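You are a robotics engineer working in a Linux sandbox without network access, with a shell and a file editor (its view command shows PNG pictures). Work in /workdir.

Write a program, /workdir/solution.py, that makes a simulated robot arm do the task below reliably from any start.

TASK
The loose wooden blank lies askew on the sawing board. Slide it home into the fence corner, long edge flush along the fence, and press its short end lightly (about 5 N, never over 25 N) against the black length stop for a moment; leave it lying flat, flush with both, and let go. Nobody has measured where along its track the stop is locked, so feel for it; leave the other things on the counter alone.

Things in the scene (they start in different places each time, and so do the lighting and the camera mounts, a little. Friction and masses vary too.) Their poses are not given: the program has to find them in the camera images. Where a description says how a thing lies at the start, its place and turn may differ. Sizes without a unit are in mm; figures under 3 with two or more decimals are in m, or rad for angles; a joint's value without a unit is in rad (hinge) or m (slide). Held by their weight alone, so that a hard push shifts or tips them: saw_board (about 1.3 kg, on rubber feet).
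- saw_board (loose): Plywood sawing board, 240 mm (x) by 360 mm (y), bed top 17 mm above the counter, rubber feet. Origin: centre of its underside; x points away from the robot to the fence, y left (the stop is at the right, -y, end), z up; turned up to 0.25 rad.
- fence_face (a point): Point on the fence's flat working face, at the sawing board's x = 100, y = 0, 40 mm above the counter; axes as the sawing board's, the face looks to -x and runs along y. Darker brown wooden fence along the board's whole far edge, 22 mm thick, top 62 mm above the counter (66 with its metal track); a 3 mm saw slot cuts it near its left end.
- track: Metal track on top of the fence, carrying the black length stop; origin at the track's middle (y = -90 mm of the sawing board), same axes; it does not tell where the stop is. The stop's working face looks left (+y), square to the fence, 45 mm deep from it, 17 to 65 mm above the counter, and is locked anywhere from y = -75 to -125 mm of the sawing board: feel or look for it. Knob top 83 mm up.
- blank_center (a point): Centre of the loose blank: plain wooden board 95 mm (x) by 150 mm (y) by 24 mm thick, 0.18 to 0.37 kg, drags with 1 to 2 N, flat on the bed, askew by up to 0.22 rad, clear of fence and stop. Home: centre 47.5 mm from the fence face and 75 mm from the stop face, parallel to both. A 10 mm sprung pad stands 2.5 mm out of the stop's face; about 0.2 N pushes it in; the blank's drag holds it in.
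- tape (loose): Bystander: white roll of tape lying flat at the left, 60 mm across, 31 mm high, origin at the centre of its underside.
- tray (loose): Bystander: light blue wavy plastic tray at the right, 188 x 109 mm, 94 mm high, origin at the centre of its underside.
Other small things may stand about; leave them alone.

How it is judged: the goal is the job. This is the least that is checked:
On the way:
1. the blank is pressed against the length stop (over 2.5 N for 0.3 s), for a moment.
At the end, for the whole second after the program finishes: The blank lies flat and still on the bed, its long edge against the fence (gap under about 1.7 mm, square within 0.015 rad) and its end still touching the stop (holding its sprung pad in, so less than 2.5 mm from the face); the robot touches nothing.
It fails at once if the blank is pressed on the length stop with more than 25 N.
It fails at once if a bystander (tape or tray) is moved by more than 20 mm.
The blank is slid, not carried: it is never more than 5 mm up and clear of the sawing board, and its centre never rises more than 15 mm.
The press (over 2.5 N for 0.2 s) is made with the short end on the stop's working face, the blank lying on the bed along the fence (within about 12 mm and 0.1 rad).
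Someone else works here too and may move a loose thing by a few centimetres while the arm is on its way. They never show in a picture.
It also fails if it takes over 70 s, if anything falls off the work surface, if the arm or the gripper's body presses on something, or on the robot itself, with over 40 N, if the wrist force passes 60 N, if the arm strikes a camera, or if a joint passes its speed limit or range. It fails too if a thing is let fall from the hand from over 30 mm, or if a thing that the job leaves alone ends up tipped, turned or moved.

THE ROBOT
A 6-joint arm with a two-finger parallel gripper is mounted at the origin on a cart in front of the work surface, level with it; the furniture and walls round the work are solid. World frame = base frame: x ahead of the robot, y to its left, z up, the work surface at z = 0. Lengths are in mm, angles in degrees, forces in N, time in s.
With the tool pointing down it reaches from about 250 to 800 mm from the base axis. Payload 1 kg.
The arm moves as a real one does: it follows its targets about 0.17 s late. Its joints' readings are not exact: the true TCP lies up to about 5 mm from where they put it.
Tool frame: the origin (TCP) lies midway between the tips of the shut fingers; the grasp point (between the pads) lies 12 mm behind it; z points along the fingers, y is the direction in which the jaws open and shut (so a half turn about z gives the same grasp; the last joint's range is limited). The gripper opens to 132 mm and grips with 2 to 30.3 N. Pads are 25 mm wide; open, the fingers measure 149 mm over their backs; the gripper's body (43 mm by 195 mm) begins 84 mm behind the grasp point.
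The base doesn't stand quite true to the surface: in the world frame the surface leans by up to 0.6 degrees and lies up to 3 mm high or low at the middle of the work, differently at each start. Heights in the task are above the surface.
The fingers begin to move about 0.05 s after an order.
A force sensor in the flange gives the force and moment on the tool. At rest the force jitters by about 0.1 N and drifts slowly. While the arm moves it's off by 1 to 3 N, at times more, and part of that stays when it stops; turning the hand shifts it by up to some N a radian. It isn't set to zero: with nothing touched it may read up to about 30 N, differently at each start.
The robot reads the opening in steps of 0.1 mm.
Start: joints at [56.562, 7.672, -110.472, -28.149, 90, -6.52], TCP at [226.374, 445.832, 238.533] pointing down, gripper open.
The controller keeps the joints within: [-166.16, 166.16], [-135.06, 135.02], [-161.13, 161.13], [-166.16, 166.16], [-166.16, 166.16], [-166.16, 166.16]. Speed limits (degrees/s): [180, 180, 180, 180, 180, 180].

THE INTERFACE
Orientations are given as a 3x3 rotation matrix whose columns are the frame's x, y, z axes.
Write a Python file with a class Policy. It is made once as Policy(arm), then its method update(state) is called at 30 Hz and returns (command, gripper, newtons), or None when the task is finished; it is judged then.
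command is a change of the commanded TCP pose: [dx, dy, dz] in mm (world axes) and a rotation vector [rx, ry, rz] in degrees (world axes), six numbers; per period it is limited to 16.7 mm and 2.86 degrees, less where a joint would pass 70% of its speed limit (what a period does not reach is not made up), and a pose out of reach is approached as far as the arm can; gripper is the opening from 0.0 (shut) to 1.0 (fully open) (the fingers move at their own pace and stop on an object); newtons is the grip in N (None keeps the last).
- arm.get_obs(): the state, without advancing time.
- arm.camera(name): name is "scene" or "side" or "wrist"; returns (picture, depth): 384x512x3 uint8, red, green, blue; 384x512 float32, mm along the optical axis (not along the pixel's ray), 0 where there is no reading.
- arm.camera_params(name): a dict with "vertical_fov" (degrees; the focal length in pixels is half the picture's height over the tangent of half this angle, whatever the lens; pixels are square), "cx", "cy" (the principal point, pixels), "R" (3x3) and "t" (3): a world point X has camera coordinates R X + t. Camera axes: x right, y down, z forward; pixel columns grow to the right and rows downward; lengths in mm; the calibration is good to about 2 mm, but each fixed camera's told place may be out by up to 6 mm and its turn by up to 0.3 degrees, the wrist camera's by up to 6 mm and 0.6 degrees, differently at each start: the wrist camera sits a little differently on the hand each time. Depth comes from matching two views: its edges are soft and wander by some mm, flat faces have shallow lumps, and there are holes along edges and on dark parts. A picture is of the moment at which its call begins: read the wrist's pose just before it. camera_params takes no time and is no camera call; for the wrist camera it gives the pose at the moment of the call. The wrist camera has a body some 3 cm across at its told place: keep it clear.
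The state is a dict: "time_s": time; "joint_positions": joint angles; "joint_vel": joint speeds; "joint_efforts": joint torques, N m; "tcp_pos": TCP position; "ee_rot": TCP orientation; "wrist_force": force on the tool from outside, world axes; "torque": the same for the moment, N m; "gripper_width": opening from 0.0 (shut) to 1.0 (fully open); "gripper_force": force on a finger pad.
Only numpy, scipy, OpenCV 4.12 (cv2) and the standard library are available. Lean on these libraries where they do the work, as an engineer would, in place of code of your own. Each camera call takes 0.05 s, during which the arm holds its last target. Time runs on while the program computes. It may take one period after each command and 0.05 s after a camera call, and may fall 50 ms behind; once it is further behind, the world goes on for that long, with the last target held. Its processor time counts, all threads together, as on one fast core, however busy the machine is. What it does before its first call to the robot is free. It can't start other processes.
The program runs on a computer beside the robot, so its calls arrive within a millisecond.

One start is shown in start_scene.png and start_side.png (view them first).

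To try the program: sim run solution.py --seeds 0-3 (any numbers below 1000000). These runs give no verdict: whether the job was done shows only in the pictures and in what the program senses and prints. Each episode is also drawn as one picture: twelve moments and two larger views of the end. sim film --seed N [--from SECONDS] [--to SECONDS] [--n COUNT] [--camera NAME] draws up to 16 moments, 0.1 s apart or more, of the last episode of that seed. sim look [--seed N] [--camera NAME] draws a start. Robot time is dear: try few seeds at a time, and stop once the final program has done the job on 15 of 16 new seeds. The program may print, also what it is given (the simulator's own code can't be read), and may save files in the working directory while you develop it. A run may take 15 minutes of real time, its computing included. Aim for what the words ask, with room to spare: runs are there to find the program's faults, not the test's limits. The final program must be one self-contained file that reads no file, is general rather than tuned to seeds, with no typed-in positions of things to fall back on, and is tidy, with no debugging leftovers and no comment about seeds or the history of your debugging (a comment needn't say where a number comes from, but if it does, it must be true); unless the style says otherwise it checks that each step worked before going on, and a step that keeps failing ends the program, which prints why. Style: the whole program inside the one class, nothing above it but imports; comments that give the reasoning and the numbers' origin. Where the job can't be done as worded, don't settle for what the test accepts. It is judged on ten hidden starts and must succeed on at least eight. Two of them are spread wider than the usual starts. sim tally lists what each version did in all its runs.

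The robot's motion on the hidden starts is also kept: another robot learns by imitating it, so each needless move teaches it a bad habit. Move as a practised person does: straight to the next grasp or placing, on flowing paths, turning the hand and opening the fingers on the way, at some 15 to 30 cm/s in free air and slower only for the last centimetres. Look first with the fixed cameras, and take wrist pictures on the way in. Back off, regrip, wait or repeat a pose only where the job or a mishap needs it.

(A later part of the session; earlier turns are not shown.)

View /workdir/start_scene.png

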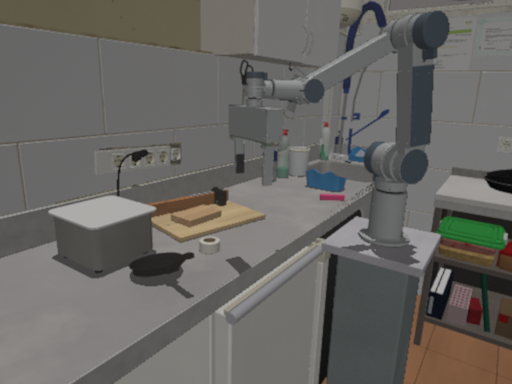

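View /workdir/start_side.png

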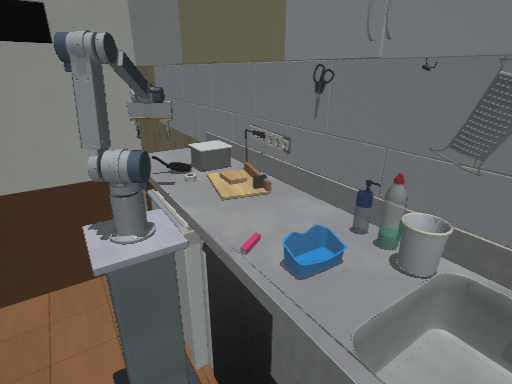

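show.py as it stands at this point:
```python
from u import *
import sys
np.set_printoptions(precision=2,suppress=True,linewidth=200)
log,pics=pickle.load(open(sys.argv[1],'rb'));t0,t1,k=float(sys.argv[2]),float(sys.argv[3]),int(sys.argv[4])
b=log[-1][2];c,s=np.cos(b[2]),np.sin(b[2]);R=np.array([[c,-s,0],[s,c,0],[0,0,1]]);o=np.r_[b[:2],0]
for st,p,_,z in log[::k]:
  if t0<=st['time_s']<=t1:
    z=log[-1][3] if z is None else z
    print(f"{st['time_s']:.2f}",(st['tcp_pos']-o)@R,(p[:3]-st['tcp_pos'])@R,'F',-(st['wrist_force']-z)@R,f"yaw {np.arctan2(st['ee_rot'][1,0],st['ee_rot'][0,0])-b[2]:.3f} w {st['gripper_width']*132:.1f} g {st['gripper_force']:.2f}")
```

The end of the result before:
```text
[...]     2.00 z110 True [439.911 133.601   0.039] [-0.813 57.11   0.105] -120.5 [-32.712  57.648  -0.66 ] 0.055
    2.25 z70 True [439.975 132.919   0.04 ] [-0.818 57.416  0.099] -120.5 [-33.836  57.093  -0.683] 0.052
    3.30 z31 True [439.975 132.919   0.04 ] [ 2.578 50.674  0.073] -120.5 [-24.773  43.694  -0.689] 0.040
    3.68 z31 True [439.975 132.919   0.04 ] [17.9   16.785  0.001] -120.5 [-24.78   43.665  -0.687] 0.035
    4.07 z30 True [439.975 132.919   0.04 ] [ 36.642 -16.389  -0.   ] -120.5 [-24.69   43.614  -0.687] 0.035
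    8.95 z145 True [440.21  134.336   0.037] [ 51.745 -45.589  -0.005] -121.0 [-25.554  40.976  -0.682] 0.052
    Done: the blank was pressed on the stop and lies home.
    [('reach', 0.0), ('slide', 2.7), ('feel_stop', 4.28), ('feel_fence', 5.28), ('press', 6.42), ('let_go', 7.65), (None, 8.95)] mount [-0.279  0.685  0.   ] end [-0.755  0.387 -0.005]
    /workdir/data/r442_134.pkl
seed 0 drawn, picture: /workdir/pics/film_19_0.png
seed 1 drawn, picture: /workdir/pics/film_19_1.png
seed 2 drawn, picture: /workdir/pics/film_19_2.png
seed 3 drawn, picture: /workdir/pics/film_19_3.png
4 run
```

```bash
cd /workdir; python3 show.py data/r529_31.pkl 4.5 7.8 2; echo; python3 show.py data/r460_-70.pkl 4.7 7.5 2; echo;  python3 show.py data/r584_81.pkl 4.7 8.8 2; echo; python3 show.py data/r442_134.pkl 4.3 8 2
```

```text
4.50 [15.88 41.61 30.58] [  7.24 -12.46  -0.94] F [ 1.83 -2.5  -0.49] yaw -0.682 w 100.1 g 0.43
4.57 [18.69 37.18 30.58] [ 5.11 -9.32 -0.95] F [-0.23 -1.69 -0.16] yaw -0.682 w 100.1 g 0.38
4.63 [21.12 33.34 30.58] [ 2.68 -5.88 -0.95] F [ 0.07 -0.69 -0.03] yaw -0.683 w 100.1 g 0.36
4.70 [22.69 30.7  30.56] [ 1.12 -3.64 -0.93] F [-0.31  0.03 -0.11] yaw -0.683 w 100.1 g 0.36
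4.77 [23.43 29.21 30.55] [ 0.38 -2.55 -0.91] F [-0.41 -1.24  0.69] yaw -0.683 w 100.1 g 0.37
4.83 [23.69 28.44 30.54] [ 0.11 -2.19 -0.91] F [-0.65 -1.42  0.4 ] yaw -0.683 w 100.1 g 0.40
4.90 [23.83 27.99 30.54] [-0.03 -2.13 -0.9 ] F [-0.43 -1.13  0.48] yaw -0.682 w 100.1 g 0.41
4.97 [23.95 27.6  30.53] [-0.15 -2.14 -0.9 ] F [-0.34 -1.04  0.33] yaw -0.682 w 100.1 g 0.42
5.03 [24.09 27.2  30.54] [-0.28 -2.14 -0.91] F [-0.   -1.52  0.98] yaw -0.682 w 100.1 g 0.42
5.10 [24.22 26.77 30.54] [-0.41 -2.12 -0.91] F [-0.6  -1.14  0.86] yaw -0.682 w 100.1 g 0.42
5.17 [24.36 26.34 30.54] [-0.55 -2.09 -0.9 ] F [-0.3  -1.08  0.6 ] yaw -0.682 w 100.1 g 0.44
5.23 [24.49 25.91 30.54] [-0.68 -2.06 -0.91] F [-0.04 -1.18  0.27] yaw -0.682 w 100.1 g 0.45
5.30 [24.62 25.5  30.53] [-0.81 -2.04 -0.9 ] F [ 0.24 -1.39  0.47] yaw -0.682 w 100.1 g 0.46
5.37 [24.75 25.09 30.53] [-0.94 -2.03 -0.9 ] F [ 0.59 -1.43  0.23] yaw -0.682 w 100.1 g 0.46
5.43 [24.87 24.69 30.53] [-1.06 -2.03 -0.9 ] F [ 0.65 -1.55 -0.19] yaw -0.682 w 100.1 g 0.47
5.50 [24.88 24.27 30.47] [-1.07 -2.02 -0.84] F [ 0.45 -1.35 -0.5 ] yaw -0.682 w 100.1 g 0.57
5.57 [24.84 23.97 30.41] [-1.03 -2.12 -0.78] F [-0.12 -3.14 -1.04] yaw -0.682 w 100.1 g 1.35
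5.63 [24.77 23.85 30.37] [-0.86 -1.18 -0.73] F [-0.47 -4.19 -1.46] yaw -0.681 w 100.1 g 1.92
5.70 [24.7  23.76 30.32] [-0.59 -1.08 -0.69] F [-1.05 -5.18 -2.29] yaw -0.681 w 100.2 g 2.45
5.77 [24.67 23.75 30.31] [-0.36 -1.08 -0.67] F [-1.06 -5.01 -2.46] yaw -0.681 w 100.2 g 2.43
5.83 [24.67 23.75 30.3 ] [-0.16 -1.07 -0.67] F [-1.06 -5.11 -2.49] yaw -0.681 w 100.2 g 2.43
5.90 [24.67 23.75 30.31] [ 0.04 -1.08 -0.67] F [-0.95 -5.25 -2.38] yaw -0.681 w 100.2 g 2.43
5.97 [24.67 23.75 30.3 ] [ 0.24 -1.07 -0.67] F [-1.02 -5.02 -2.38] yaw -0.681 w 100.2 g 2.43
6.03 [24.67 23.75 30.3 ] [ 0.44 -1.07 -0.67] F [-0.96 -5.29 -2.42] yaw -0.681 w 100.2 g 2.43
6.10 [24.67 23.75 30.3 ] [ 0.64 -1.07 -0.67] F [-1.1  -5.21 -2.44] yaw -0.681 w 100.2 g 2.43
6.17 [24.67 23.75 30.3 ] [ 0.84 -1.07 -0.67] F [-1.08 -5.13 -2.36] yaw -0.681 w 100.2 g 2.43
6.23 [24.67 23.75 30.3 ] [ 1.04 -1.07 -0.67] F [-1.1  -5.11 -2.32] yaw -0.681 w 100.2 g 2.43
6.30 [24.67 23.75 30.31] [ 1.24 -1.07 -0.67] F [-1.2  -5.15 -2.26] yaw -0.681 w 100.2 g 2.43
6.37 [24.67 23.75 30.3 ] [ 1.45 -1.07 -0.67] F [-1.11 -5.17 -2.47] yaw -0.681 w 100.2 g 2.43
6.43 [24.67 23.75 30.31] [ 1.64 -1.07 -0.67] F [-1.15 -5.02 -2.53] yaw -0.681 w 100.2 g 2.43
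6.50 [24.68 23.75 30.3 ] [ 1.84 -1.08 -0.67] F [-0.39 -4.73 -2.3 ] yaw -0.681 w 100.2 g 2.39
6.57 [24.74 23.77 30.32] [ 1.97 -1.09 -0.68] F [ 0.65 -4.72 -2.63] yaw -0.681 w 100.2 g 2.32
6.63 [24.89 23.76 30.37] [ 2.02 -1.09 -0.74] F [ 1.78 -4.97 -1.85] yaw -0.681 w 100.2 g 2.65
6.70 [25.15 23.75 30.48] [ 1.97 -1.07 -0.84] F [ 1.31 -5.62  0.09] yaw -0.681 w 100.2 g 3.00
6.77 [25.23 23.76 30.51] [ 2.08 -1.08 -0.88] F [ 1.35 -5.95  0.78] yaw -0.682 w 100.2 g 3.08
6.83 [25.29 23.76 30.53] [ 2.23 -1.08 -0.9 ] F [ 1.69 -5.93  0.68] yaw -0.682 w 100.2 g 3.18
6.90 [25.35 23.77 30.56] [ 2.37 -1.09 -0.92] F [ 2.   -6.06  1.08] yaw -0.682 w 100.2 g 3.26
6.97 [25.45 23.75 30.61] [ 1.75 -1.06 -0.98] F [ 1.89 -5.42  1.26] yaw -0.682 w 100.2 g 3.02
7.03 [25.59 23.65 30.67] [ 1.62 -0.98 -1.04] F [ 1.83 -5.19  1.42] yaw -0.682 w 100.2 g 2.94
7.10 [25.61 23.58 30.67] [ 1.6  -0.97 -1.04] F [ 1.92 -5.04  1.47] yaw -0.682 w 100.2 g 2.94
7.17 [25.62 23.57 30.67] [ 1.6  -1.01 -1.04] F [ 1.76 -5.12  1.51] yaw -0.682 w 100.2 g 2.95
7.23 [25.62 23.54 30.67] [ 1.6  -1.04 -1.04] F [ 1.87 -4.95  1.3 ] yaw -0.682 w 100.2 g 2.95
7.30 [25.64 23.51 30.67] [ 1.59 -1.05 -1.04] F [ 1.87 -5.15  1.37] yaw -0.682 w 100.2 g 2.95
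7.37 [25.65 23.47 30.67] [ 1.57 -1.04 -1.04] F [ 2.06 -5.34  1.37] yaw -0.682 w 100.2 g 2.94
7.43 [25.66 23.42 30.67] [ 1.19 -0.77  0.  ] F [ 1.86 -5.24  1.33] yaw -0.682 w 100.2 g 2.94
7.50 [25.73 23.27 30.69] [ 0.47 -0.19 -0.02] F [ 1.35 -2.83  0.91] yaw -0.682 w 100.7 g 1.27
7.57 [25.96 22.53 30.74] [-0.06  0.74 -0.07] F [ 1.12 -0.46 -0.38] yaw -0.683 w 103.7 g 0.19
7.63 [26.09 22.1  30.75] [-0.32  1.25 -0.07] F [0.3  0.05 0.02] yaw -0.683 w 107.5 g 0.00
7.70 [26.1  22.1  30.75] [-0.39  1.29  2.26] F [ 0.28 -0.22  0.03] yaw -0.683 w 111.4 g 0.00
7.77 [26.09 22.1  30.75] [-0.41  1.31  7.71] F [ 0.38 -0.11  0.04] yaw -0.684 w 115.4 g 0.00

4.70 [21.81 43.79 34.97] [ 3.09 -6.51 -1.12] F [ 1.28 -0.55 -1.61] yaw -0.700 w 100.1 g 0.70
4.77 [23.55 40.9  34.93] [ 1.36 -4.03 -1.08] F [ 1.25 -0.03 -0.87] yaw -0.701 w 100.1 g 0.73
4.83 [24.43 39.25 34.89] [ 0.48 -2.77 -1.04] F [ 1.12 -0.8  -1.01] yaw -0.700 w 100.1 g 0.77
4.90 [24.78 38.36 34.86] [ 0.12 -2.29 -1.01] F [ 1.07 -1.   -0.97] yaw -0.700 w 100.1 g 0.77
4.97 [24.93 37.83 34.86] [-0.02 -2.16 -1.01] F [ 1.2  -1.18 -0.86] yaw -0.699 w 100.1 g 0.76
5.03 [25.01 37.41 34.86] [-0.1  -2.13 -1.01] F [ 1.07 -1.07 -0.75] yaw -0.699 w 100.1 g 0.75
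5.10 [25.08 36.98 34.86] [-0.17 -2.1  -1.01] F [ 1.26 -0.98 -0.74] yaw -0.699 w 100.1 g 0.75
5.17 [25.16 36.54 34.86] [-0.25 -2.06 -1.01] F [ 1.31 -0.23 -1.  ] yaw -0.699 w 100.1 g 0.74
5.23 [25.24 36.09 34.86] [-0.32 -2.01 -1.01] F [ 1.   -0.6  -1.41] yaw -0.699 w 100.1 g 0.74
5.30 [25.32 35.64 34.86] [-0.4  -1.96 -1.01] F [ 0.81 -1.06 -0.9 ] yaw -0.699 w 100.1 g 0.76
5.37 [25.39 35.2  34.86] [-0.48 -1.92 -1.01] F [ 0.97 -1.16 -1.16] yaw -0.699 w 100.1 g 0.76
5.43 [25.46 34.78 34.86] [-0.55 -1.9  -1.01] F [ 0.95 -0.91 -0.95] yaw -0.699 w 100.1 g 0.77
5.50 [25.53 34.35 34.86] [-0.61 -1.88 -1.01] F [ 1.03 -0.82 -0.78] yaw -0.699 w 100.1 g 0.77
5.57 [25.6  33.94 34.86] [-0.68 -1.86 -1.01] F [ 0.89 -0.75 -1.  ] yaw -0.699 w 100.1 g 0.78
5.63 [25.67 33.53 34.86] [-0.75 -1.85 -1.01] F [ 1.24 -1.11 -0.91] yaw -0.699 w 100.1 g 0.78
5.70 [25.73 33.2  34.86] [-0.81 -1.92 -1.01] F [ 1.17 -2.18 -0.91] yaw -0.699 w 100.1 g 1.36
5.77 [25.76 33.06 34.86] [-0.74 -0.97 -1.01] F [ 1.12 -3.67 -1.1 ] yaw -0.699 w 100.1 g 2.01
5.83 [25.77 33.   34.86] [-0.55 -0.91 -1.01] F [ 1.43 -4.41 -1.11] yaw -0.698 w 100.1 g 2.34
5.90 [25.77 33.   34.85] [-0.35 -0.9  -1.  ] F [ 1.42 -4.45 -1.27] yaw -0.698 w 100.1 g 2.31
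5.97 [25.77 33.   34.86] [-0.15 -0.9  -1.01] F [ 1.41 -4.29 -1.33] yaw -0.698 w 100.1 g 2.31
6.03 [25.77 33.   34.85] [ 0.05 -0.9  -1.  ] F [ 1.32 -4.46 -1.2 ] yaw -0.698 w 100.1 g 2.31
6.10 [25.77 33.   34.86] [ 0.25 -0.9  -1.01] F [ 1.42 -4.6  -1.34] yaw -0.698 w 100.1 g 2.31
6.17 [25.77 33.   34.86] [ 0.45 -0.9  -1.01] F [ 1.59 -4.46 -1.31] yaw -0.698 w 100.1 g 2.31
6.23 [25.77 33.   34.85] [ 0.65 -0.9  -1.  ] F [ 1.44 -4.44 -1.29] yaw -0.698 w 100.1 g 2.31
6.30 [25.77 33.   34.86] [ 0.85 -0.9  -1.01] F [ 1.44 -4.42 -1.21] yaw -0.698 w 100.1 g 2.31
6.37 [25.77 33.   34.86] [ 1.05 -0.9  -1.01] F [ 1.44 -4.39 -1.22] yaw -0.698 w 100.1 g 2.31
6.43 [25.76 33.   34.85] [ 1.26 -0.9  -1.  ] F [ 1.14 -4.39 -1.46] yaw -0.698 w 100.1 g 2.29
6.50 [25.79 33.   34.79] [ 1.43 -0.9  -0.94] F [ 2.26 -4.37 -2.86] yaw -0.698 w 100.1 g 2.42
6.57 [26.03 33.03 34.7 ] [ 0.77 -0.99 -0.85] F [ 3.93 -4.43 -4.15] yaw -0.699 w 100.1 g 2.92
6.63 [26.25 33.05 34.67] [ 0.5  -1.09 -0.82] F [ 4.12 -5.21 -4.76] yaw -0.699 w 100.1 g 3.05
6.70 [26.3  33.05 34.68] [ 0.41 -1.15 -0.83] F [ 3.97 -5.22 -4.6 ] yaw -0.699 w 100.1 g 3.01
6.77 [26.3  33.05 34.68] [ 0.38 -1.21 -0.83] F [ 3.91 -5.12 -4.61] yaw -0.699 w 100.1 g 3.01
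6.83 [26.3  33.05 34.68] [ 0.34 -1.26 -0.83] F [ 4.21 -5.28 -4.67] yaw -0.699 w 100.1 g 3.01
6.90 [26.3  33.05 34.68] [ 0.3  -1.31 -0.83] F [ 4.09 -5.13 -4.84] yaw -0.699 w 100.1 g 3.03
6.97 [26.31 32.99 34.68] [ 0.24 -1.25 -0.83] F [ 4.42 -6.07 -4.65] yaw -0.699 w 100.1 g 3.48
7.03 [26.31 32.98 34.68] [ 0.19 -1.2  -0.83] F [ 4.22 -6.17 -4.66] yaw -0.699 w 100.1 g 3.52
7.10 [26.31 32.98 34.68] [ 0.15 -1.16 -0.83] F [ 4.39 -6.49 -4.67] yaw -0.699 w 100.1 g 3.51
7.17 [26.31 32.98 34.68] [ 0.08 -0.76  0.  ] F [ 4.35 -6.36 -4.72] yaw -0.699 w 100.1 g 3.51
7.23 [26.31 32.81 34.64] [ 0.04 -0.17  0.04] F [ 2.09 -3.69 -1.6 ] yaw -0.699 w 100.7 g 1.86
7.30 [26.3  32.01 34.57] [0.03 0.82 0.11] F [ 0.84 -0.18  0.16] yaw -0.700 w 103.7 g 0.43
7.37 [26.19 31.54 34.45] [0.13 1.37 0.23] F [0.5  0.41 0.63] yaw -0.701 w 107.5 g 0.00
7.43 [26.11 31.52 34.39] [0.21 1.43 2.62] F [0.28 0.6  0.61] yaw -0.701 w 111.4 g 0.00
7.50 [25.92 31.51 34.26] [0.39 1.46 8.21] F [-0.02  0.38  0.26] yaw -0.702 w 115.4 g 0.00

4.75 [21.8  20.69 31.57] [ 3.26 -8.06 -1.07] F [-0.36 -1.08 -0.93] yaw -0.703 w 100.1 g 0.61
4.82 [23.68 17.04 31.54] [ 1.39 -4.81 -1.04] F [-0.33 -0.88 -0.6 ] yaw -0.703 w 100.1 g 0.62
4.88 [24.71 14.8  31.5 ] [ 0.35 -2.97 -1.  ] F [ 0.   -0.32 -1.29] yaw -0.703 w 100.1 g 0.65
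4.95 [25.14 13.66 31.48] [-0.08 -2.23 -0.99] F [ 0.4  -0.32 -0.86] yaw -0.703 w 100.1 g 0.67
5.02 [25.3  13.07 31.49] [-0.23 -2.04 -0.99] F [ 0.2  -0.55 -1.17] yaw -0.703 w 100.1 g 0.66
5.08 [25.38 12.65 31.49] [-0.31 -2.02 -1.  ] F [ 0.27 -1.22 -0.91] yaw -0.702 w 100.1 g 0.65
5.15 [25.43 12.24 31.49] [-0.37 -2.01 -1.  ] F [-0.17 -1.17 -1.45] yaw -0.702 w 100.1 g 0.64
5.22 [25.48 11.79 31.5 ] [-0.41 -1.96 -1.  ] F [-0.37 -1.56 -1.3 ] yaw -0.702 w 100.1 g 0.63
5.28 [25.51 11.33 31.49] [-0.44 -1.9  -0.99] F [-0.23 -1.63 -0.87] yaw -0.702 w 100.1 g 0.62
5.35 [25.53 10.86 31.49] [-0.46 -1.83 -0.99] F [-0.18 -1.41 -1.17] yaw -0.702 w 100.1 g 0.64
5.42 [25.54 10.41 31.48] [-0.47 -1.78 -0.99] F [-0.33 -1.35 -1.25] yaw -0.702 w 100.1 g 0.65
5.48 [25.55  9.98 31.48] [-0.48 -1.75 -0.98] F [-0.03 -1.57 -1.26] yaw -0.702 w 100.1 g 0.65
5.55 [25.55  9.55 31.48] [-0.48 -1.72 -0.98] F [-0.32 -1.4  -1.28] yaw -0.702 w 100.1 g 0.66
5.62 [25.55  9.13 31.47] [-0.48 -1.7  -0.98] F [ 0.3  -1.67 -1.2 ] yaw -0.702 w 100.1 g 0.67
5.68 [25.55  8.71 31.47] [-0.48 -1.69 -0.97] F [ 0.26 -1.67 -1.13] yaw -0.702 w 100.1 g 0.67
5.75 [25.55  8.39 31.47] [-0.48 -1.76 -0.97] F [ 0.06 -2.92 -1.45] yaw -0.702 w 100.1 g 1.24
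5.82 [25.56  8.29 31.47] [-0.39 -0.84 -0.97] F [ 0.32 -3.46 -1.52] yaw -0.702 w 100.1 g 1.65
5.88 [25.57  8.22 31.46] [-0.2  -0.77 -0.97] F [ 0.51 -4.22 -1.71] yaw -0.701 w 100.1 g 2.04
5.95 [25.59  8.21 31.45] [-0.02 -0.77 -0.96] F [ 0.99 -4.39 -1.9 ] yaw -0.701 w 100.1 g 2.06
6.02 [25.63  8.21 31.42] [ 0.14 -0.76 -0.93] F [ 1.65 -4.52 -2.49] yaw -0.701 w 100.1 g 2.23
6.08 [25.71  8.21 31.39] [ 0.26 -0.76 -0.9 ] F [ 2.32 -4.51 -3.45] yaw -0.701 w 100.1 g 2.46
6.15 [25.83  8.21 31.37] [ 0.34 -0.76 -0.87] F [ 3.38 -5.32 -3.83] yaw -0.701 w 100.1 g 2.78
6.22 [25.97  8.21 31.36] [ 0.4  -0.76 -0.87] F [ 3.47 -5.67 -3.92] yaw -0.701 w 100.1 g 2.82
6.28 [26.18  8.2  31.37] [ 0.39 -0.76 -0.88] F [ 3.66 -5.85 -3.45] yaw -0.701 w 100.1 g 2.86
6.35 [26.37  8.2  31.37] [ 0.4  -0.75 -0.87] F [ 3.92 -5.83 -3.45] yaw -0.701 w 100.1 g 2.91
6.42 [26.56  8.19 31.36] [ 0.41 -0.74 -0.87] F [ 3.88 -6.13 -3.84] yaw -0.701 w 100.1 g 2.97
6.48 [26.76  8.19 31.36] [ 0.41 -0.74 -0.87] F [ 3.5  -6.12 -3.6 ] yaw -0.701 w 100.1 g 3.02
6.55 [26.95  8.18 31.36] [ 0.42 -0.73 -0.86] F [ 3.28 -6.45 -3.83] yaw -0.701 w 100.1 g 3.07
6.62 [27.14  8.16 31.35] [ 0.43 -0.71 -0.86] F [ 3.4  -6.49 -3.77] yaw -0.701 w 100.1 g 3.23
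6.68 [27.34  8.16 31.35] [ 0.44 -0.71 -0.86] F [ 3.43 -6.51 -3.82] yaw -0.701 w 100.1 g 3.23
6.75 [27.53  8.16 31.35] [ 0.44 -0.71 -0.86] F [ 3.29 -6.68 -4.03] yaw -0.701 w 100.1 g 3.28
6.82 [27.72  8.15 31.35] [ 0.45 -0.7  -0.85] F [ 3.21 -6.92 -3.87] yaw -0.701 w 100.1 g 3.33
6.88 [27.91  8.14 31.34] [ 0.46 -0.69 -0.85] F [ 3.12 -7.26 -3.98] yaw -0.701 w 100.1 g 3.49
6.95 [28.09  8.08 31.34] [ 0.48 -0.62 -0.84] F [ 3.44 -6.21 -4.24] yaw -0.701 w 100.1 g 3.29
7.02 [28.17  8.05 31.29] [ 0.6  -0.6  -0.79] F [ 4.64 -5.84 -5.75] yaw -0.701 w 100.1 g 3.73
7.08 [28.22  8.05 31.25] [-0.01 -0.6  -0.75] F [ 5.53 -5.97 -6.25] yaw -0.701 w 100.1 g 4.12
7.15 [28.33  7.98 31.25] [-0.17 -0.58 -0.76] F [ 5.07 -4.67 -5.5 ] yaw -0.701 w 100.2 g 3.72
7.22 [28.33  7.97 31.26] [-0.23 -0.67 -0.76] F [ 5.02 -4.94 -5.48] yaw -0.701 w 100.2 g 3.71
7.28 [28.33  7.98 31.26] [-0.28 -0.76 -0.76] F [ 4.97 -4.68 -5.36] yaw -0.701 w 100.2 g 3.71
7.35 [28.33  7.97 31.25] [-0.33 -0.86 -0.76] F [ 5.23 -4.54 -5.29] yaw -0.701 w 100.2 g 3.71
7.42 [28.33  7.98 31.25] [-0.38 -0.95 -0.76] F [ 5.29 -4.65 -5.26] yaw -0.701 w 100.2 g 3.71
7.48 [28.33  7.97 31.25] [-0.44 -1.04 -0.76] F [ 5.17 -4.79 -5.4 ] yaw -0.701 w 100.2 g 3.71
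7.55 [28.33  7.98 31.25] [-0.49 -1.14 -0.76] F [ 5.12 -4.67 -5.35] yaw -0.701 w 100.2 g 3.71
7.62 [28.33  7.98 31.25] [-0.54 -1.23 -0.76] F [ 5.22 -4.89 -5.29] yaw -0.701 w 100.2 g 3.71
7.68 [28.33  7.98 31.25] [-0.6  -1.32 -0.76] F [ 5.15 -4.58 -5.49] yaw -0.701 w 100.2 g 3.71
7.75 [28.33  7.98 31.25] [-0.65 -1.42 -0.76] F [ 5.17 -4.51 -5.48] yaw -0.701 w 100.2 g 3.71
7.82 [28.33  7.98 31.25] [-0.7  -1.53 -0.76] F [ 5.17 -4.64 -5.56] yaw -0.701 w 100.2 g 3.71
7.88 [28.33  7.98 31.25] [-0.76 -1.61 -0.76] F [ 5.19 -4.62 -5.47] yaw -0.701 w 100.2 g 3.71
7.95 [28.33  7.95 31.25] [-0.81 -1.67 -0.76] F [ 4.94 -5.37 -5.61] yaw -0.701 w 100.2 g 3.89
8.02 [28.33  7.93 31.26] [-0.86 -1.66 -0.76] F [ 4.95 -5.77 -5.93] yaw -0.702 w 100.2 g 3.98
8.08 [28.33  7.92 31.26] [-0.92 -1.66 -0.76] F [ 4.89 -5.83 -5.91] yaw -0.702 w 100.2 g 4.00
8.15 [28.33  7.92 31.26] [-0.97 -1.65 -0.76] F [ 4.94 -6.07 -5.93] yaw -0.702 w 100.2 g 4.02
8.22 [28.33  7.92 31.26] [-1.02 -1.63 -0.76] F [ 4.88 -6.15 -5.72] yaw -0.702 w 100.1 g 4.03
8.28 [28.33  7.92 31.26] [-1.08 -1.61 -0.76] F [ 4.93 -6.12 -5.8 ] yaw -0.702 w 100.1 g 4.03
8.35 [28.32  7.92 31.26] [-1.13 -1.6  -0.76] F [ 4.93 -6.   -5.86] yaw -0.702 w 100.1 g 4.03
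8.42 [28.33  7.92 31.26] [-1.18 -1.58 -0.76] F [ 4.94 -6.01 -5.95] yaw -0.702 w 100.1 g 4.03
8.48 [28.33  7.92 31.26] [-0.94 -1.22  0.  ] F [ 4.9  -6.   -5.77] yaw -0.702 w 100.1 g 4.03
8.55 [28.32  7.8  31.21] [-0.41 -0.42  0.05] F [ 1.3  -3.16 -2.07] yaw -0.702 w 100.7 g 1.55
8.62 [28.24  6.96 31.21] [-0.1   0.72  0.05] F [ 0.06 -0.99  0.54] yaw -0.702 w 103.7 g 0.25
8.68 [28.21  6.46 31.23] [0.04 1.35 0.03] F [-0.02 -0.12  0.18] yaw -0.703 w 107.5 g 0.00
8.75 [28.21  6.44 31.23] [0.08 1.43 2.36] F [-0.1  -0.11  0.04] yaw -0.703 w 111.4 g 0.00

4.35 [22.33  6.79 30.25] [ 2.7  -6.64 -1.03] F [ 2.02 -0.83 -1.93] yaw -0.685 w 100.1 g 1.15
4.42 [24.02  3.85 30.26] [ 1.01 -4.09 -1.04] F [ 1.73 -1.67 -2.51] yaw -0.685 w 100.1 g 1.14
4.48 [24.86  2.1  30.25] [ 0.17 -2.75 -1.03] F [ 1.46 -1.83 -3.06] yaw -0.685 w 100.1 g 1.16
4.55 [25.17  1.18 30.25] [-0.14 -2.23 -1.02] F [ 1.36 -1.76 -2.72] yaw -0.685 w 100.1 g 1.16
4.62 [25.31  0.64 30.24] [-0.27 -2.09 -1.02] F [ 1.21 -1.91 -2.71] yaw -0.684 w 100.1 g 1.16
4.68 [25.41  0.22 30.24] [-0.37 -2.07 -1.02] F [ 1.31 -2.26 -2.48] yaw -0.684 w 100.1 g 1.17
4.75 [25.52 -0.19 30.25] [-0.48 -2.06 -1.02] F [ 1.22 -2.27 -2.48] yaw -0.684 w 100.1 g 1.16
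4.82 [25.62 -0.62 30.24] [-0.58 -2.03 -1.02] F [ 1.56 -2.92 -2.65] yaw -0.684 w 100.1 g 1.18
4.88 [25.73 -1.06 30.24] [-0.69 -1.99 -1.02] F [ 1.47 -2.74 -2.69] yaw -0.684 w 100.1 g 1.18
4.95 [25.84 -1.49 30.24] [-0.8  -1.96 -1.02] F [ 1.85 -2.58 -2.4 ] yaw -0.684 w 100.1 g 1.19
5.02 [25.94 -1.92 30.24] [-0.9  -1.93 -1.02] F [ 1.41 -2.46 -1.96] yaw -0.684 w 100.1 g 1.19
5.08 [26.05 -2.35 30.25] [-1.01 -1.9  -1.02] F [ 0.73 -2.12 -2.16] yaw -0.684 w 100.1 g 1.20
5.15 [26.15 -2.76 30.24] [-1.1  -1.89 -1.02] F [ 0.77 -2.35 -1.91] yaw -0.684 w 100.1 g 1.21
5.22 [26.24 -3.12 30.24] [-1.19 -1.93 -1.02] F [ 1.24 -3.69 -1.83] yaw -0.684 w 100.1 g 1.66
5.28 [26.28 -3.26 30.25] [-1.13 -0.97 -1.02] F [ 1.44 -5.57 -1.93] yaw -0.684 w 100.1 g 2.44
5.35 [26.23 -3.34 30.23] [-0.89 -0.89 -1.  ] F [ 0.33 -6.31 -2.34] yaw -0.683 w 100.1 g 2.75
5.42 [26.22 -3.35 30.23] [-0.68 -0.88 -1.  ] F [ 0.49 -6.   -2.31] yaw -0.683 w 100.2 g 2.71
5.48 [26.23 -3.35 30.23] [-0.48 -0.88 -1.01] F [ 0.44 -5.92 -2.42] yaw -0.683 w 100.2 g 2.70
5.55 [26.22 -3.35 30.23] [-0.28 -0.88 -1.  ] F [ 0.39 -5.95 -2.32] yaw -0.683 w 100.2 g 2.70
5.62 [26.23 -3.35 30.23] [-0.08 -0.88 -1.01] F [ 0.39 -6.07 -2.24] yaw -0.683 w 100.2 g 2.70
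5.68 [26.22 -3.35 30.23] [ 0.12 -0.88 -1.  ] F [ 0.43 -6.07 -2.32] yaw -0.683 w 100.2 g 2.70
5.75 [26.22 -3.35 30.23] [ 0.32 -0.88 -1.  ] F [ 0.33 -6.14 -2.41] yaw -0.683 w 100.2 g 2.70
5.82 [26.23 -3.35 30.23] [ 0.52 -0.88 -1.01] F [ 0.23 -6.08 -2.46] yaw -0.683 w 100.2 g 2.70
5.88 [26.23 -3.35 30.23] [ 0.72 -0.88 -1.01] F [ 0.31 -6.28 -2.31] yaw -0.683 w 100.2 g 2.70
5.95 [26.23 -3.35 30.23] [ 0.92 -0.88 -1.01] F [ 0.32 -6.07 -2.39] yaw -0.683 w 100.2 g 2.70
6.02 [26.22 -3.35 30.23] [ 1.12 -0.88 -1.  ] F [ 0.33 -6.26 -2.21] yaw -0.683 w 100.2 g 2.70
6.08 [26.22 -3.35 30.23] [ 1.33 -0.88 -1.  ] F [ 0.53 -6.09 -2.21] yaw -0.683 w 100.2 g 2.70
6.15 [26.24 -3.34 30.22] [ 1.51 -0.88 -1.  ] F [ 0.83 -6.12 -2.55] yaw -0.683 w 100.2 g 2.74
6.22 [26.29 -3.33 30.21] [ 1.66 -0.89 -0.99] F [ 2.07 -5.84 -3.25] yaw -0.683 w 100.2 g 2.88
6.28 [26.32 -3.33 30.21] [ 1.83 -0.89 -0.98] F [ 2.27 -5.8  -3.48] yaw -0.683 w 100.1 g 2.99
6.35 [26.36 -3.32 30.2 ] [ 1.99 -0.9  -0.98] F [ 3.03 -6.   -3.59] yaw -0.683 w 100.1 g 3.11
6.42 [26.42 -3.32 30.14] [ 1.5  -0.94 -0.91] F [ 3.95 -5.79 -5.2 ] yaw -0.683 w 100.1 g 3.37
6.48 [26.49 -3.31 30.05] [ 1.39 -1.03 -0.83] F [ 4.77 -5.79 -6.43] yaw -0.683 w 100.2 g 3.71
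6.55 [26.49 -3.31 30.05] [ 1.33 -1.11 -0.82] F [ 4.69 -5.77 -6.18] yaw -0.683 w 100.2 g 3.72
6.62 [26.49 -3.3  30.05] [ 1.27 -1.18 -0.82] F [ 4.65 -5.84 -6.43] yaw -0.683 w 100.2 g 3.72
6.68 [26.49 -3.31 30.05] [ 1.22 -1.25 -0.82] F [ 4.81 -5.93 -6.36] yaw -0.683 w 100.2 g 3.72
6.75 [26.49 -3.3  30.05] [ 1.17 -1.31 -0.82] F [ 4.6  -5.98 -6.34] yaw -0.683 w 100.2 g 3.72
6.82 [26.49 -3.31 30.05] [ 1.11 -1.38 -0.83] F [ 4.68 -5.74 -6.55] yaw -0.683 w 100.2 g 3.72
6.88 [26.49 -3.31 30.05] [ 1.06 -1.45 -0.82] F [ 4.69 -5.8  -6.4 ] yaw -0.683 w 100.2 g 3.73
6.95 [26.49 -3.31 30.05] [ 1.01 -1.52 -0.82] F [ 4.83 -5.96 -6.31] yaw -0.683 w 100.2 g 3.74
7.02 [26.49 -3.31 30.05] [ 0.96 -1.57 -0.82] F [ 4.84 -5.86 -6.52] yaw -0.683 w 100.2 g 3.75
7.08 [26.49 -3.31 30.04] [ 0.91 -1.64 -0.82] F [ 4.78 -5.77 -6.45] yaw -0.683 w 100.2 g 3.76
7.15 [26.5  -3.32 30.05] [ 0.85 -1.69 -0.82] F [ 4.83 -6.23 -6.53] yaw -0.683 w 100.2 g 3.92
7.22 [26.5  -3.33 30.05] [ 0.78 -1.69 -0.82] F [ 5.12 -6.47 -6.76] yaw -0.683 w 100.2 g 4.09
7.28 [26.51 -3.34 30.05] [ 0.73 -1.69 -0.82] F [ 5.22 -6.55 -7.17] yaw -0.683 w 100.2 g 4.14
7.35 [26.51 -3.34 30.04] [ 0.67 -1.69 -0.82] F [ 5.47 -6.71 -6.91] yaw -0.683 w 100.2 g 4.16
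7.42 [26.51 -3.34 30.04] [ 0.62 -1.68 -0.82] F [ 5.41 -6.87 -6.98] yaw -0.683 w 100.2 g 4.17
7.48 [26.51 -3.34 30.04] [ 0.57 -1.67 -0.82] F [ 5.53 -6.64 -6.97] yaw -0.683 w 100.2 g 4.17
7.55 [26.51 -3.34 30.05] [ 0.51 -1.67 -0.82] F [ 5.33 -6.81 -6.91] yaw -0.683 w 100.2 g 4.17
7.62 [26.51 -3.34 30.04] [ 0.46 -1.67 -0.82] F [ 5.38 -6.72 -7.11] yaw -0.683 w 100.2 g 4.17
7.68 [26.51 -3.34 30.04] [ 0.23 -0.82  0.  ] F [ 5.5  -6.93 -7.21] yaw -0.683 w 100.2 g 4.17
7.75 [26.57 -3.83 29.98] [0.04 0.12 0.06] F [ 1.08 -2.01 -0.19] yaw -0.683 w 102.0 g 0.79
7.82 [26.69 -4.51 29.98] [-0.13  1.    0.06] F [ 0.14 -0.44  0.33] yaw -0.684 w 105.5 g 0.00
7.88 [26.69 -4.55 29.98] [-0.16  1.13  0.84] F [ 0.18 -0.52  0.33] yaw -0.684 w 109.4 g 0.00
7.95 [26.58 -4.56 29.9 ] [-0.06  1.19  4.82] F [ 0.24 -0.63  0.28] yaw -0.685 w 113.4 g 0.00
```

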